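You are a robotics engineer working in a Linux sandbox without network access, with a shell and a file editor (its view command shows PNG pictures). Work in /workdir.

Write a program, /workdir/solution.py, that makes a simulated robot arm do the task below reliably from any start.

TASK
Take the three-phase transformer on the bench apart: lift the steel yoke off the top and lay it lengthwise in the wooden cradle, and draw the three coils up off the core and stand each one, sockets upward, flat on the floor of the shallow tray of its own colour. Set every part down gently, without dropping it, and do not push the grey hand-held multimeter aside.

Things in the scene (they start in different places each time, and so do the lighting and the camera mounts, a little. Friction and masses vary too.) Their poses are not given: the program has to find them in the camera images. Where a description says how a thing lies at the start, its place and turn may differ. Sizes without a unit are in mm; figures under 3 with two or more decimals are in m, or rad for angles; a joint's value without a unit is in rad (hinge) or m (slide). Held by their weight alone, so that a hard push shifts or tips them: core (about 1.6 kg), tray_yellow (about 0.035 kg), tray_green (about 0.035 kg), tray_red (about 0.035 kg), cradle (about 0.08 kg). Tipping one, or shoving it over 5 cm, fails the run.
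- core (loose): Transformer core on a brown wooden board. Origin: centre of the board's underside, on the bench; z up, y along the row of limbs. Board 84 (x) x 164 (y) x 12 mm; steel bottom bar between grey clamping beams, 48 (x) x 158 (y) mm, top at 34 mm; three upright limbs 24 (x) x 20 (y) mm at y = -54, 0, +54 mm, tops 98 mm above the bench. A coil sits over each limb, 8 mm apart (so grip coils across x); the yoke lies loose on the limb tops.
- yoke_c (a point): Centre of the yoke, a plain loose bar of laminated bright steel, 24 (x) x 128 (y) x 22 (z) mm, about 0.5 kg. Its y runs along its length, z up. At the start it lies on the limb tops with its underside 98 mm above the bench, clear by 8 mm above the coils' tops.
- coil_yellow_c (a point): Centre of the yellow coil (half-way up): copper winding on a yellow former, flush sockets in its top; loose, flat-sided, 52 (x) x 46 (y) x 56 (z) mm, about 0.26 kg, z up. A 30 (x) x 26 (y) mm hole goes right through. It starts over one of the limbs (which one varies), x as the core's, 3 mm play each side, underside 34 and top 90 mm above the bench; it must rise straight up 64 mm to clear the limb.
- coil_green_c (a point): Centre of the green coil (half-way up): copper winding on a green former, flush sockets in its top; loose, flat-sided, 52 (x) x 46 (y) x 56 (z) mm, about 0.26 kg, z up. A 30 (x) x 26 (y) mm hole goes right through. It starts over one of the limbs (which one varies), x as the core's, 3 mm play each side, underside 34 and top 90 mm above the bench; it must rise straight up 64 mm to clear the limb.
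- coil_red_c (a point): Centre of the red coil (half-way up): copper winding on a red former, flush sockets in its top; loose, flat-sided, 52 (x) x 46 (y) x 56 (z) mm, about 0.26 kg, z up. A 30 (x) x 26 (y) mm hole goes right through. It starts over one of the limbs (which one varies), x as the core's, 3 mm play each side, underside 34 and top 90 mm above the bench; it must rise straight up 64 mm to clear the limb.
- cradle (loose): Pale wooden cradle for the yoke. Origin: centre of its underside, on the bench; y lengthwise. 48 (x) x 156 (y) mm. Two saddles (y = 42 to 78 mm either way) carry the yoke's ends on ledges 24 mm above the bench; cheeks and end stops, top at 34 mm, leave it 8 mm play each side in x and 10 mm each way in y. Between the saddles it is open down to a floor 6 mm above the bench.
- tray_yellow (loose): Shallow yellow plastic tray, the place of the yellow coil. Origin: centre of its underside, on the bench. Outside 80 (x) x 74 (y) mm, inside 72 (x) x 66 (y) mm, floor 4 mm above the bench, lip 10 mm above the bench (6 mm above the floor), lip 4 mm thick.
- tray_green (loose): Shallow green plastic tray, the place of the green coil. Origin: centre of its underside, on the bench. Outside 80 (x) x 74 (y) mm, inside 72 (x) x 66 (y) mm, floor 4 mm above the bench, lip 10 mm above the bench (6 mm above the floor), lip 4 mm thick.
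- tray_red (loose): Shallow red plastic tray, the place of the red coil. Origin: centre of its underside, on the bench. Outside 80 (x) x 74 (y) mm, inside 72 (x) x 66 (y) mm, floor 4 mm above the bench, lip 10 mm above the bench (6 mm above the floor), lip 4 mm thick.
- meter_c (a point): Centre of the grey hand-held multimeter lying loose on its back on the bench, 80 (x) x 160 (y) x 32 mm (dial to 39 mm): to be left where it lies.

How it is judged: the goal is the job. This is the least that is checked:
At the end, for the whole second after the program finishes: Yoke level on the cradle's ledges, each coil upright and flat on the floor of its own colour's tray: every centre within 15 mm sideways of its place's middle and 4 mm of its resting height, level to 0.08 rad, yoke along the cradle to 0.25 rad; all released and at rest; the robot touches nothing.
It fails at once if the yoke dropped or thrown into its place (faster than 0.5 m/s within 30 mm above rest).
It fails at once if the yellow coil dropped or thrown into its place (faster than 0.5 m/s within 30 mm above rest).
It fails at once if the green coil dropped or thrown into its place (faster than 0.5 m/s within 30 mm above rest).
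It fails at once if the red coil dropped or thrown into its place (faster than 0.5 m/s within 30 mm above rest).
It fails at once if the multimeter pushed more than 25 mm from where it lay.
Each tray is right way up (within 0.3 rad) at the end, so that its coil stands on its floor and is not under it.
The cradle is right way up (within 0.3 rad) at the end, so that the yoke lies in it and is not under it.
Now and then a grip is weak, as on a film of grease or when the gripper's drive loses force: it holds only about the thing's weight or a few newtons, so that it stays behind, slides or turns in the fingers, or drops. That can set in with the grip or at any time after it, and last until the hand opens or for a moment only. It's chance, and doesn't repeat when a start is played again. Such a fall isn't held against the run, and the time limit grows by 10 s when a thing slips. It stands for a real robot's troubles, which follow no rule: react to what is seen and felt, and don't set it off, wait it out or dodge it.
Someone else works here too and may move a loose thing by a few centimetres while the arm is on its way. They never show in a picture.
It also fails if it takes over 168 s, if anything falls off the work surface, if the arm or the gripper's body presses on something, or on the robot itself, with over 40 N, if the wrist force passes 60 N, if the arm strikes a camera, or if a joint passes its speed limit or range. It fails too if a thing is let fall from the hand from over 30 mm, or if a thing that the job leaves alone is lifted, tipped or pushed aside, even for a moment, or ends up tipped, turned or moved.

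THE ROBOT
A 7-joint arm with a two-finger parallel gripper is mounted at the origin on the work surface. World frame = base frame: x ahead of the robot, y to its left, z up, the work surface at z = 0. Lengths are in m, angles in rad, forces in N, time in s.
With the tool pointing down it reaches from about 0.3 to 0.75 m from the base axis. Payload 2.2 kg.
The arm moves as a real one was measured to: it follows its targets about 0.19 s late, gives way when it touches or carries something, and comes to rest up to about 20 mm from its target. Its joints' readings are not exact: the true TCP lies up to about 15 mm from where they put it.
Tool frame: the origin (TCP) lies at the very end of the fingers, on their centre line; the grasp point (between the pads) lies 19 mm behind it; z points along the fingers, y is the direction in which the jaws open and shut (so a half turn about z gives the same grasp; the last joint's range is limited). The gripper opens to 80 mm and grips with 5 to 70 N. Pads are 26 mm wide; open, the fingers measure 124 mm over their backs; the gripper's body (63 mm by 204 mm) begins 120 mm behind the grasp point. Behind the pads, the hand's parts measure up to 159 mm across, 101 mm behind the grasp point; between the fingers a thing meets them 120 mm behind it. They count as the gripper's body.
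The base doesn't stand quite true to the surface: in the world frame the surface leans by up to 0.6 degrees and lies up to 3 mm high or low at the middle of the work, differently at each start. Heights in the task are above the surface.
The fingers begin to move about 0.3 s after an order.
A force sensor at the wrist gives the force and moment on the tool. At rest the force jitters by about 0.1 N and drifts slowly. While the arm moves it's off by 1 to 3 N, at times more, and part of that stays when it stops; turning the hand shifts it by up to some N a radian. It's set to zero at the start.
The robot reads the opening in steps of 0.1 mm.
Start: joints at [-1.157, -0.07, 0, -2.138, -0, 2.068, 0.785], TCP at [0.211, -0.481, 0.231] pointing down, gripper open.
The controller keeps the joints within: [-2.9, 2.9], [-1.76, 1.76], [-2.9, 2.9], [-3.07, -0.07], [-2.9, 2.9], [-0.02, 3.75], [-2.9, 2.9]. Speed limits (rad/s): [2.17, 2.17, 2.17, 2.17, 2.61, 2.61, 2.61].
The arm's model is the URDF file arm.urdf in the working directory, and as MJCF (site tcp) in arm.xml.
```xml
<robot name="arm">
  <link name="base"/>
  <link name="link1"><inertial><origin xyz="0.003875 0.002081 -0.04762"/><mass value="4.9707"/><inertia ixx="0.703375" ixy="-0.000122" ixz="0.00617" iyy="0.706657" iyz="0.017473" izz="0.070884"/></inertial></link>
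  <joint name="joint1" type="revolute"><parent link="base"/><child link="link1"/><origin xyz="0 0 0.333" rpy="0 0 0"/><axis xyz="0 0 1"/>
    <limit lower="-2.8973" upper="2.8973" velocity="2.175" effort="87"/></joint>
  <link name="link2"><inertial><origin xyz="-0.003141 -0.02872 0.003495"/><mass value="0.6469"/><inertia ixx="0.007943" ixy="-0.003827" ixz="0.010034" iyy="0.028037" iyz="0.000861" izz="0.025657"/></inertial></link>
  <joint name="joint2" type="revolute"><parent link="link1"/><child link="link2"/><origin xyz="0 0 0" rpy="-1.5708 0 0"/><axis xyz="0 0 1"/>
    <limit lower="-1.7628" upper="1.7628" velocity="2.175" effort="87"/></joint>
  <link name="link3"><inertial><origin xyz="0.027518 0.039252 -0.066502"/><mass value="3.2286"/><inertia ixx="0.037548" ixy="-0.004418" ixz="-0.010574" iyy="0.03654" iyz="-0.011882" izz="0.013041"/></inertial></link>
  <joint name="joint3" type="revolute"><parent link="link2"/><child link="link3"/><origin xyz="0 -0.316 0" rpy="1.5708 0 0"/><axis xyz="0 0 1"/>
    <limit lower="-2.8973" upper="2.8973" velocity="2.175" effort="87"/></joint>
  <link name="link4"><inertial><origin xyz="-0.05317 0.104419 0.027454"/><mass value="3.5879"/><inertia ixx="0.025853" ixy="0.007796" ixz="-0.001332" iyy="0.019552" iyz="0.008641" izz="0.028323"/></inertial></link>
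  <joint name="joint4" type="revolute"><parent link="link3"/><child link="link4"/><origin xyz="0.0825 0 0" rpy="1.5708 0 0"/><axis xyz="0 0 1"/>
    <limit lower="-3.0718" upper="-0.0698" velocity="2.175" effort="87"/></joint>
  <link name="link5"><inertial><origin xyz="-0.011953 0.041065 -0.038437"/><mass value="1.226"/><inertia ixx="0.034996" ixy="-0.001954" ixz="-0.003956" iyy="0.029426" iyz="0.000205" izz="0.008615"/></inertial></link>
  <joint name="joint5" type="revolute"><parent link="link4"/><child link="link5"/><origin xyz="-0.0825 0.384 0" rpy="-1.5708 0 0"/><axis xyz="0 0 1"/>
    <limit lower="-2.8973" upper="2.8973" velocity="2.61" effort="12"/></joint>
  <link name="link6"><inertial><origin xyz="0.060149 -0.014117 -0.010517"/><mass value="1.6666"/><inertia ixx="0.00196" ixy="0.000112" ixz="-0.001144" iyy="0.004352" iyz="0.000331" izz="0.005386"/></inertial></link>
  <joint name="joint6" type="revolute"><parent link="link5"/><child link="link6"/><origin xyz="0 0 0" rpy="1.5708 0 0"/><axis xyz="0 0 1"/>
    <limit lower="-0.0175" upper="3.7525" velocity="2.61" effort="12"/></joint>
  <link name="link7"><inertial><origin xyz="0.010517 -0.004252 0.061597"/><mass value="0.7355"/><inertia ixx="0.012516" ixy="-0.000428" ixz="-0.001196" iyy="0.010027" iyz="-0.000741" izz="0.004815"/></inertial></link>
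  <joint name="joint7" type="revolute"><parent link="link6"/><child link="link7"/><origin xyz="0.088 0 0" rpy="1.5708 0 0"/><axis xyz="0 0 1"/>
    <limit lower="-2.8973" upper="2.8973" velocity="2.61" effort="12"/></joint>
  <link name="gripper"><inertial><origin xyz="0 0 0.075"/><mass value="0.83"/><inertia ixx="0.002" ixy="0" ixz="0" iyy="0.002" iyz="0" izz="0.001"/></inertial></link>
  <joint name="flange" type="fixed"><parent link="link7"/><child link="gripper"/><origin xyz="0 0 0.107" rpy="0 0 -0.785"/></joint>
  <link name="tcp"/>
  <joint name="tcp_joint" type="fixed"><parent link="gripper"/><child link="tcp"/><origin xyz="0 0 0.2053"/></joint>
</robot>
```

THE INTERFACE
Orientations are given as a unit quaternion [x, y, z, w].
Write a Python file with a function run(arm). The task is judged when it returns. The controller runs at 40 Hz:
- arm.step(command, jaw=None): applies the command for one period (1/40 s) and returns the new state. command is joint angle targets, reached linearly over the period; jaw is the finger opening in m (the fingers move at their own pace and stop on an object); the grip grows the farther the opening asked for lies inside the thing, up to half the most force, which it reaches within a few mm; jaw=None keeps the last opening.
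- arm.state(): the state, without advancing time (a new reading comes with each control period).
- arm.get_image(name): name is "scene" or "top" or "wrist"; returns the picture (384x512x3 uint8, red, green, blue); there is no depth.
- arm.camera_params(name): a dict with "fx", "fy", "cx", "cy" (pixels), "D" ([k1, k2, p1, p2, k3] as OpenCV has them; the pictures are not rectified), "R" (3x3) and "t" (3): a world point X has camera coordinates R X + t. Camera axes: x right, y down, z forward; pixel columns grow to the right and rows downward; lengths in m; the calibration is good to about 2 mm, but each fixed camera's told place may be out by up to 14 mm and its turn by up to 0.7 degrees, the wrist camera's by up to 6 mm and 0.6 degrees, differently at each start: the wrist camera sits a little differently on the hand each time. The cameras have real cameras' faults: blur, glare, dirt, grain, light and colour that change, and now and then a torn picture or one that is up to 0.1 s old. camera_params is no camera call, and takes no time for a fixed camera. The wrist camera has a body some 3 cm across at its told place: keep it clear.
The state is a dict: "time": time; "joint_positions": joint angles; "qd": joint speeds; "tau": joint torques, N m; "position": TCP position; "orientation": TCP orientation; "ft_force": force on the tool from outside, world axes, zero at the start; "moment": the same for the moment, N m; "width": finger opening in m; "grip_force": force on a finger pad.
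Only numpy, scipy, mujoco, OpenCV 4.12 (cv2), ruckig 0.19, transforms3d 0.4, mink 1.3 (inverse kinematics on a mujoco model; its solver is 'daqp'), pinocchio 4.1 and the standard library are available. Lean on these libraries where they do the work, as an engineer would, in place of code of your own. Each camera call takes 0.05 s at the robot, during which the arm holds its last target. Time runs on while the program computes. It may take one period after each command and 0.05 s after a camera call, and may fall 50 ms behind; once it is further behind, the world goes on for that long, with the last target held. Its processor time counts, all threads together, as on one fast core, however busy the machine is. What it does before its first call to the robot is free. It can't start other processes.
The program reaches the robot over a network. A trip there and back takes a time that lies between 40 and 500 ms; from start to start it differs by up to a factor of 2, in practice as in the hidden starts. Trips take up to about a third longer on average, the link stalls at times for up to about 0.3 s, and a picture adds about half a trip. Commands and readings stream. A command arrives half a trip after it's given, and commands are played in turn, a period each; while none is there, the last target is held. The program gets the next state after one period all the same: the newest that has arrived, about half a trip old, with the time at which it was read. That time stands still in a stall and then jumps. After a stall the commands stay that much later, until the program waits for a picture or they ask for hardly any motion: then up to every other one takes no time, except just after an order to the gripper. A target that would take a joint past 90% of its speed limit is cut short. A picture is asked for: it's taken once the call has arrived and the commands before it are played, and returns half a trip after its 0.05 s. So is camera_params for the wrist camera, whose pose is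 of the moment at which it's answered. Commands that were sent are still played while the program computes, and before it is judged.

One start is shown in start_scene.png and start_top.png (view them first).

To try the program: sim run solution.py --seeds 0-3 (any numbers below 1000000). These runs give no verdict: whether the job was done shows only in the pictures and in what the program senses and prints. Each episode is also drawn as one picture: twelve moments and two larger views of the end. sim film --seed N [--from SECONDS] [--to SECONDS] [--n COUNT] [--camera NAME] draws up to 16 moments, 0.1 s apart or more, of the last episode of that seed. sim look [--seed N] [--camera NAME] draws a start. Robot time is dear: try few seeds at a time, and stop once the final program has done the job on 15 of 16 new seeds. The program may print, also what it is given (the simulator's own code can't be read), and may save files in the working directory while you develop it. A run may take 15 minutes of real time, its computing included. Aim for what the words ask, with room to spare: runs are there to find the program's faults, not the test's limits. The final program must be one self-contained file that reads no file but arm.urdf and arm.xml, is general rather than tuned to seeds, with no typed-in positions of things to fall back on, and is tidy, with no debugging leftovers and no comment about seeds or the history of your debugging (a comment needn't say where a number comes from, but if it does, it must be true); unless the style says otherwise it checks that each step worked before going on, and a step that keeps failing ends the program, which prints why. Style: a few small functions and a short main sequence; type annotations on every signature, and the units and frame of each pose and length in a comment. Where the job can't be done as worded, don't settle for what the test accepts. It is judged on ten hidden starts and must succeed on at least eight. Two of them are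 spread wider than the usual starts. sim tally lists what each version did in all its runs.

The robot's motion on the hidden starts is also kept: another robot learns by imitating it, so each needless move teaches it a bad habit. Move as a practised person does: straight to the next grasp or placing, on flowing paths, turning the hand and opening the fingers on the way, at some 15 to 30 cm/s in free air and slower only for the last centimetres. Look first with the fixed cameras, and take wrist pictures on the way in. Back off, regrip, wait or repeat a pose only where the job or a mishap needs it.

View /workdir/start_scene.png

View /workdir/start_top.png

```bash
cd /workdir; ls -la; cat arm.xml; sim --help; nproc; python -V
```

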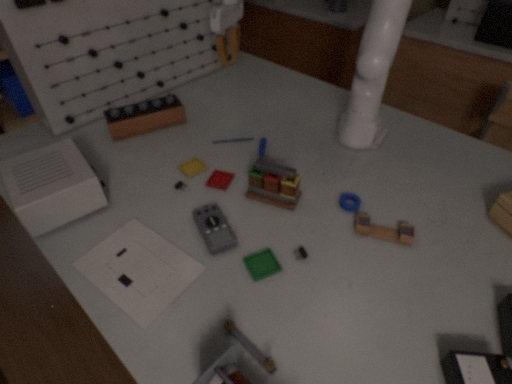

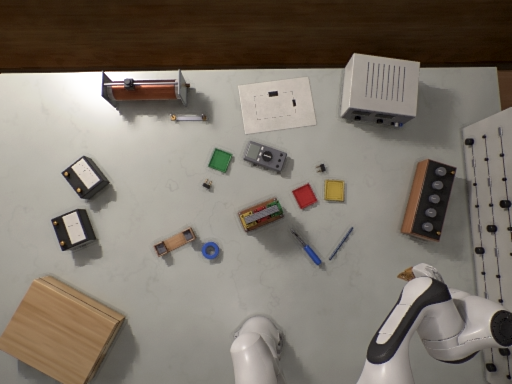

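```text
total 504
drwxr-xr-x  3 agent agent   4096 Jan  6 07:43 .
drwxr-xr-x 23 root  root    4096 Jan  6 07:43 ..
-rw-r--r--  1 agent agent   3568 Jan  1  1970 arm.urdf
-rw-r--r--  1 agent agent   2540 Jan  1  1970 arm.xml
drwxr-xr-x  2 agent agent   4096 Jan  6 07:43 pics
-rw-r--r--  1 agent agent 260553 Jan  1  1970 start_scene.png
-rw-r--r--  1 agent agent 230065 Jan  1  1970 start_top.png
<mujoco model="arm">
  <compiler angle="radian" eulerseq="XYZ"/>
  <worldbody>
    <body name="link1" pos="0 0 0.333" euler="0 0 0">
      <joint name="joint1" axis="0 0 1" range="-2.8973 2.8973" armature="0.0796"/>
      <inertial pos="0.003875 0.002081 -0.04762" mass="4.9707" fullinertia="0.703375 0.706657 0.070884 -0.000122 0.00617 0.017473"/>
      <body name="link2" pos="0 0 0" euler="-1.5708 0 0">
        <joint name="joint2" axis="0 0 1" range="-1.7628 1.7628" armature="0.0638"/>
        <inertial pos="-0.003141 -0.02872 0.003495" mass="0.6469" fullinertia="0.007943 0.028037 0.025657 -0.003827 0.010034 0.000861"/>
        <body name="link3" pos="0 -0.316 0" euler="1.5708 0 0">
          <joint name="joint3" axis="0 0 1" range="-2.8973 2.8973" armature="0.0486"/>
          <inertial pos="0.027518 0.039252 -0.066502" mass="3.2286" fullinertia="0.037548 0.03654 0.013041 -0.004418 -0.010574 -0.011882"/>
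          <body name="link4" pos="0.0825 0 0" euler="1.5708 0 0">
            <joint name="joint4" axis="0 0 1" range="-3.0718 -0.0698" armature="0.003"/>
            <inertial pos="-0.05317 0.104419 0.027454" mass="3.5879" fullinertia="0.025853 0.019552 0.028323 0.007796 -0.001332 0.008641"/>
            <body name="link5" pos="-0.0825 0.384 0" euler="-1.5708 0 0">
              <joint name="joint5" axis="0 0 1" range="-2.8973 2.8973" armature="0.0366"/>
              <inertial pos="-0.011953 0.041065 -0.038437" mass="1.226" fullinertia="0.034996 0.029426 0.008615 -0.001954 -0.003956 0.000205"/>
              <body name="link6" pos="0 0 0" euler="1.5708 0 0">
                <joint name="joint6" axis="0 0 1" range="-0.0175 3.7525" armature="0.018"/>
                <inertial pos="0.060149 -0.014117 -0.010517" mass="1.6666" fullinertia="0.00196 0.004352 0.005386 0.000112 -0.001144 0.000331"/>
                <body name="link7" pos="0.088 0 0" euler="1.5708 0 0">
                  <joint name="joint7" axis="0 0 1" range="-2.8973 2.8973" armature="0.0182"/>
                  <inertial pos="0.010517 -0.004252 0.061597" mass="0.7355" fullinertia="0.012516 0.010027 0.004815 -0.000428 -0.001196 -0.000741"/>
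                  <body name="gripper" pos="0 0 0.107" euler="0 0 -0.785">
                    <inertial pos="0 0 0.075" mass="0.83" diaginertia="0.002 0.002 0.001"/>
                    <site name="tcp" pos="0 0 0.2053"/>
                  </body>
                </body>
              </body>
            </body>
          </body>
        </body>
      </body>
    </body>
  </worldbody>
</mujoco>usage: sim [-h] {run,look,film,tally} ...

positional arguments:
  {run,look,film,tally}

options:
  -h, --help            show this help message and exit
4
Python 3.13.15
```

```bash
cd /workdir; sim run -h; sim look -h; sim film -h; for s in 1 2 3; do sim look --seed $s; done; ls pics
```

```text
usage: sim run [-h] [--seeds SEEDS] [--film] program

positional arguments:
  program

options:
  -h, --help     show this help message and exit
  --seeds SEEDS
  --film
usage: sim look [-h] [--seed SEED] [--camera CAMERA]

options:
  -h, --help       show this help message and exit
  --seed SEED
  --camera CAMERA
usage: sim film [-h] [--seed SEED] [--from START] [--to STOP] [--n N]
                [--camera CAMERA]

options:
  -h, --help       show this help message and exit
  --seed SEED
  --from START
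  --to STOP
  --n N
  --camera CAMERA
picture: /workdir/pics/look_1.png
picture: /workdir/pics/look_2.png
picture: /workdir/pics/look_3.png
look_1.png
look_2.png
look_3.png
```

```bash
cd /workdir; python -c "
import cv2
print(cv2.imread('pics/look_1.png').shape)"; sim look --seed 1 --camera wrist; sim look --seed 1 --camera top; ls pics
```

View /workdir/pics/look_2.png

```text
(384, 512, 3)
picture: /workdir/pics/look_4.png
picture: /workdir/pics/look_5.png
look_1.png
look_2.png
look_3.png
look_4.png
look_5.png
```

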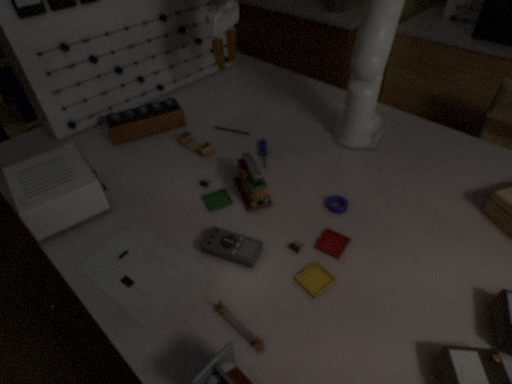

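```bash
cd /workdir; mkdir -p dev data; cat > dev/cap.py <<'E'
import numpy as np, pickle, time, os
def run(arm):
    d={}
    s=arm.state(); print(s)
    for n in ['top','scene','wrist']:
        t=arm.state()['time']
        d[n]=(arm.get_image(n),arm.camera_params(n))
        s=arm.step(s['joint_positions']) if False else arm.state()
        print(n,s['time']-t,d[n][1])
    d['s']=s
    k=len(os.listdir('/workdir/data'))
    pickle.dump(d,open(f'/workdir/data/c{k}_{os.getpid()}.pkl','wb'))
E
sim run dev/cap.py --seeds 0-1; ls data pics
```

View /workdir/pics/look_4.png

View /workdir/pics/look_5.png

```text
seed 0: ran (2.75 s)
  peaks (forces smoothed over 0.04 s; joint_speed as a share of its limit): {'wrist_N': 0.08, 'joint_speed': 0.0}
  printed:
    {'time': 0.0, 'joint_positions': array([-1.15701333e+00, -6.64835547e-02,  2.59223185e-05, -2.13847878e+00,
           -2.10488137e-07,  2.06797022e+00,  7.85025826e-01]), 'qd': array([-0.00081822, -0.00046443, -0.00084984,  0.00016823,  0.00048773,
            0.00116034,  0.00024668]), 'tau': array([ -0.10947322, -28.36279558,  -0.1015199 ,  23.03708587,
             0.55026886,   2.50411076,   0.03644166]), 'position': array([ 0.21089172, -0.48020893,  0.22898087]), 'orientation': array([ 0.83727844, -0.54677304, -0.00168558, -0.00109954]), 'ft_force': array([0., 0., 0.]), 'moment': array([-0.00234119, -0.00151437, -0.00352152]), 'grip_force': 0.0, 'width': 0.08052000000000001}
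    top 0.2667 {'fx': 313.264, 'fy': 312.904, 'cx': 255.836, 'cy': 190.708, 'D': array([-0.05389,  0.05909, -0.00084,  0.00067, -0.01916]), 'R': array([[-0.01303375, -0.99990661, -0.00411073],
           [-0.99595934,  0.0133474 , -0.08880783],
           [ 0.0888544 ,  0.00293662, -0.9960403 ]]), 't': array([0.00238502, 0.55001396, 1.18789412])}
    scene 0.40830000000000005 {'fx': 343.84000000000003, 'fy': 343.68000000000006, 'cx': 256.3, 'cy': 191.82, 'D': array([-0.028 ,  0.0185,  0.    ,  0.    ,  0.    ]), 'R': array([[-0.69036242,  0.72323336,  0.01825489],
           [ 0.49824057,  0.49358786, -0.71283053],
           [-0.52455321, -0.48301608, -0.70109871]]), 't': array([ 0.3501512 , -0.20144014,  1.35248242])}
    wrist 0.6582999999999999 {'fx': 214.81066666666666, 'fy': 214.81066666666666, 'cx': 255.5, 'cy': 191.5, 'D': array([0., 0., 0., 0., 0.]), 'R': array([[-0.91583171, -0.40156078, -0.00110485],
           [-0.38689743,  0.88164587,  0.27020534],
           [-0.10752978,  0.24789008, -0.96280208]]), 't': array([-0.02275752,  0.46963836,  0.56034456])}
seed 1: ran (2.58 s)
  peaks (forces smoothed over 0.04 s; joint_speed as a share of its limit): {'wrist_N': 0.07, 'joint_speed': 0.0}
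  printed:
    {'time': 0.0, 'joint_positions': array([-1.15699698e+00, -6.64743205e-02,  2.97454510e-06, -2.13849793e+00,
            4.45708452e-06,  2.06801401e+00,  7.84993157e-01]), 'qd': array([-5.74583940e-04,  7.46596941e-05,  1.13327633e-03,  6.02302556e-04,
            5.54781587e-04,  8.20727547e-04,  6.72380864e-04]), 'tau': array([  0.17771545, -28.36921095,   0.21787139,  23.08374799,
             0.6038527 ,   2.51916608,   0.0349422 ]), 'position': array([ 0.21089156, -0.48021401,  0.22897095]), 'orientation': array([ 0.83728499, -0.54676305, -0.00167757, -0.00109772]), 'ft_force': array([0., 0., 0.]), 'moment': array([ 0.00347507, -0.00795081,  0.00235233]), 'grip_force': 0.0, 'width': 0.08052000000000001}
    top 0.2333 {'fx': 313.264, 'fy': 312.904, 'cx': 255.836, 'cy': 190.708, 'D': array([-0.05389,  0.05909, -0.00084,  0.00067, -0.01916]), 'R': array([[-0.01989115, -0.99977576, -0.0072639 ],
           [-0.9956449 ,  0.02046978, -0.09095174],
           [ 0.09108004,  0.00542313, -0.99582881]]), 't': array([0.03018071, 0.53608596, 1.20096083])}
    scene 0.3584 {'fx': 343.84000000000003, 'fy': 343.68000000000006, 'cx': 256.3, 'cy': 191.82, 'D': array([-0.028 ,  0.0185,  0.    ,  0.    ,  0.    ]), 'R': array([[-0.66858884,  0.7435175 ,  0.01306507],
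           [ 0.50595019,  0.46769801, -0.72475718],
           [-0.54498016, -0.47795428, -0.68888049]]), 't': array([ 0.34078851, -0.22734075,  1.32288537])}
    wrist 0.5916 {'fx': 214.81066666666666, 'fy': 214.81066666666666, 'cx': 255.5, 'cy': 191.5, 'D': array([0., 0., 0., 0., 0.]), 'R': array([[-0.91583173, -0.40156074, -0.00110488],
           [-0.3868978 ,  0.88164678,  0.27020188],
           [-0.10752835,  0.24788693, -0.96280306]]), 't': array([-0.0227491 ,  0.46964059,  0.56034098])}
2 run
data:
c0_1245.pkl
c1_1244.pkl

pics:
look_1.png
look_2.png
look_3.png
look_4.png
look_5.png
```

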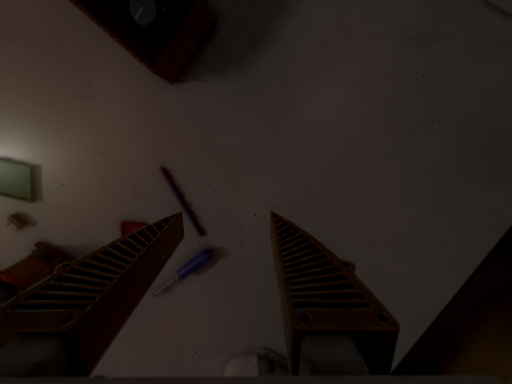

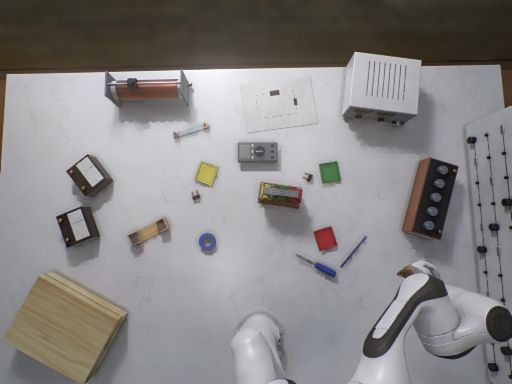

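```bash
cd /workdir; for s in 2 3 4 5 6 7 8 9 10 11 12 13; do p=$(sim look --seed $s --camera top | cut -d' ' -f2); cp $p data/top_$s.png; done; python -c "
import cv2,numpy as np
ims=[cv2.resize(cv2.imread(f'data/top_{s}.png')[100:310,110:400],None,fx=1.7,fy=1.7,interpolation=cv2.INTER_CUBIC) for s in range(2,14)]
cv2.imwrite('dev/m.png',np.vstack([np.hstack(ims[i*4:i*4+4]) for i in range(3)]))"
```

View /workdir/dev/m.png

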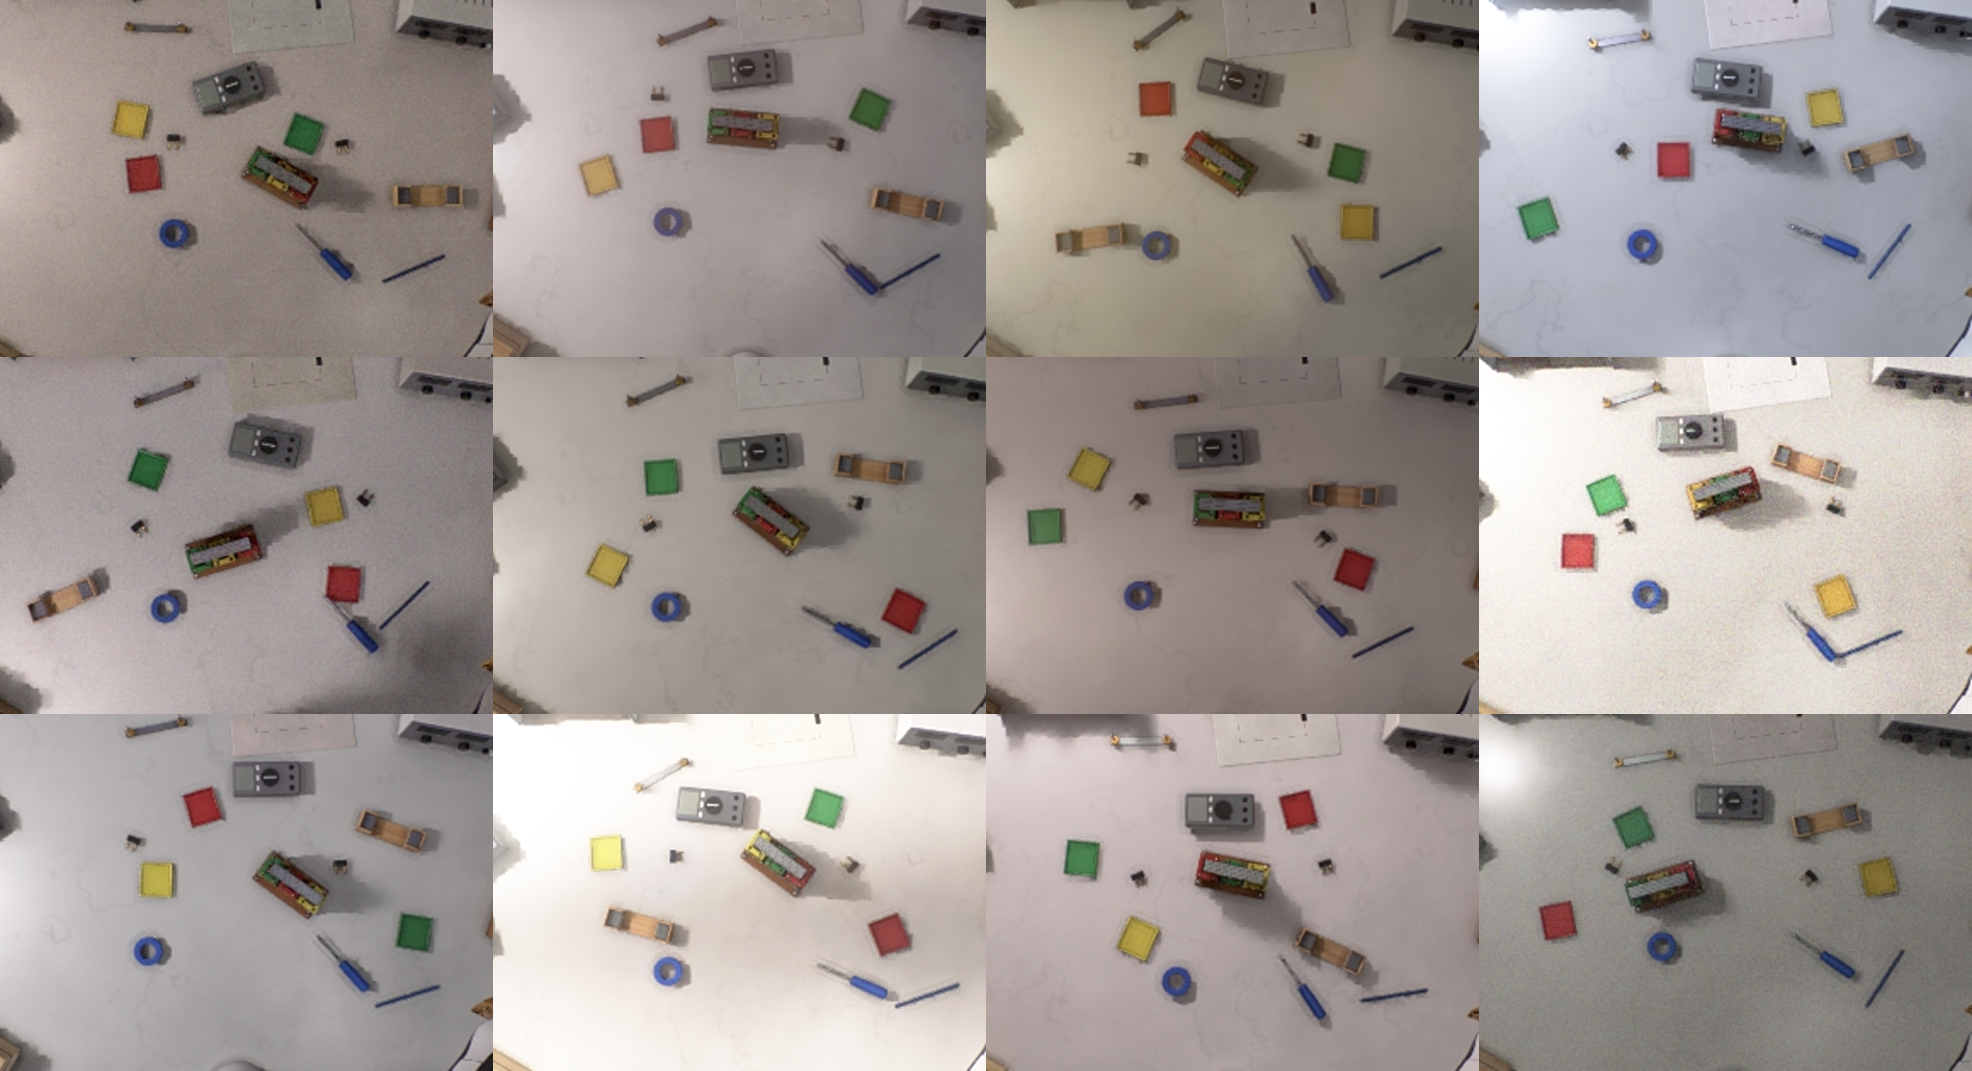

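```bash
cd /workdir; cat > dev/a.py <<'E'
import pickle,glob,numpy as np,cv2
from scipy.spatial.transform import Rotation as Rot
np.set_printoptions(precision=4,suppress=True)
for f in sorted(glob.glob('data/c*.pkl')):
    d=pickle.load(open(f,'rb'));s=d['s']
    Rt=Rot.from_quat(s['orientation']).as_matrix()
    for n in ['top','scene','wrist']:
        p=d[n][1];c=-p['R'].T@p['t'];print(n,c)
    print(Rt.T@(c-s['position']));print(Rt.T@p['R'].T);print(Rt)
    cv2.imwrite(f[:-4]+'.png',np.hstack([d[n][0][...,::-1] for n in ['top','scene','wrist']]))
    p=d['top'][1]
    for uv in [(262,214),(280,195),(175,242),(150,231)]:
        r=p['R'].T@np.array([(uv[0]-p['cx'])/p['fx'],(uv[1]-p['cy'])/p['fy'],1]);c=-p['R'].T@p['t']
        print(uv,c+r*(0.1-c[2])/r[2],c+r*(0.02-c[2])/r[2])
E
python dev/a.py; python -c "
import cv2,numpy as np,glob
cv2.imwrite('dev/m.png',np.vstack([cv2.imread(f) for f in sorted(glob.glob('data/c*.png'))]))"
```

View /workdir/dev/m.png

```text
top [0.425  0.0127 1.2449]
scene [1.0638 0.4852 0.7421]
wrist [ 0.2211 -0.5621  0.4126]
[ 0.0783  0.0236 -0.1839]
[[-0.0006 -0.9639 -0.2664]
 [ 1.     -0.0003 -0.0012]
 [ 0.0011 -0.2664  0.9639]]
[[ 0.4021 -0.9156 -0.0016]
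 [-0.9156 -0.4021  0.0037]
 [-0.004  -0.     -1.    ]]
(262, 214) [ 0.4439 -0.0018  0.1   ] [ 0.4452 -0.0029  0.02  ]
(280, 195) [ 0.5121 -0.0693  0.1   ] [ 0.5181 -0.075   0.02  ]
(175, 242) [0.3489 0.3154 0.1   ] [0.3436 0.3366 0.02  ]
(150, 231) [0.3903 0.4066 0.1   ] [0.3879 0.4342 0.02  ]
top [ 0.4423 -0.0084  1.232 ]
scene [1.0515 0.4995 0.7982]
wrist [ 0.2211 -0.5621  0.4126]
[ 0.0783  0.0236 -0.1839]
[[-0.0005 -0.9639 -0.2663]
 [ 1.     -0.0002 -0.0012]
 [ 0.0011 -0.2663  0.9639]]
[[ 0.4021 -0.9156 -0.0016]
 [-0.9156 -0.4021  0.0037]
 [-0.004  -0.     -1.    ]]
(262, 214) [ 0.4586 -0.0262  0.1   ] [ 0.4598 -0.0275  0.02  ]
(280, 195) [ 0.5265 -0.0924  0.1   ] [ 0.5324 -0.0984  0.02  ]
(175, 242) [0.3626 0.2866 0.1   ] [0.357  0.3075 0.02  ]
(150, 231) [0.4029 0.3769 0.1   ] [0.4001 0.4041 0.02  ]
```

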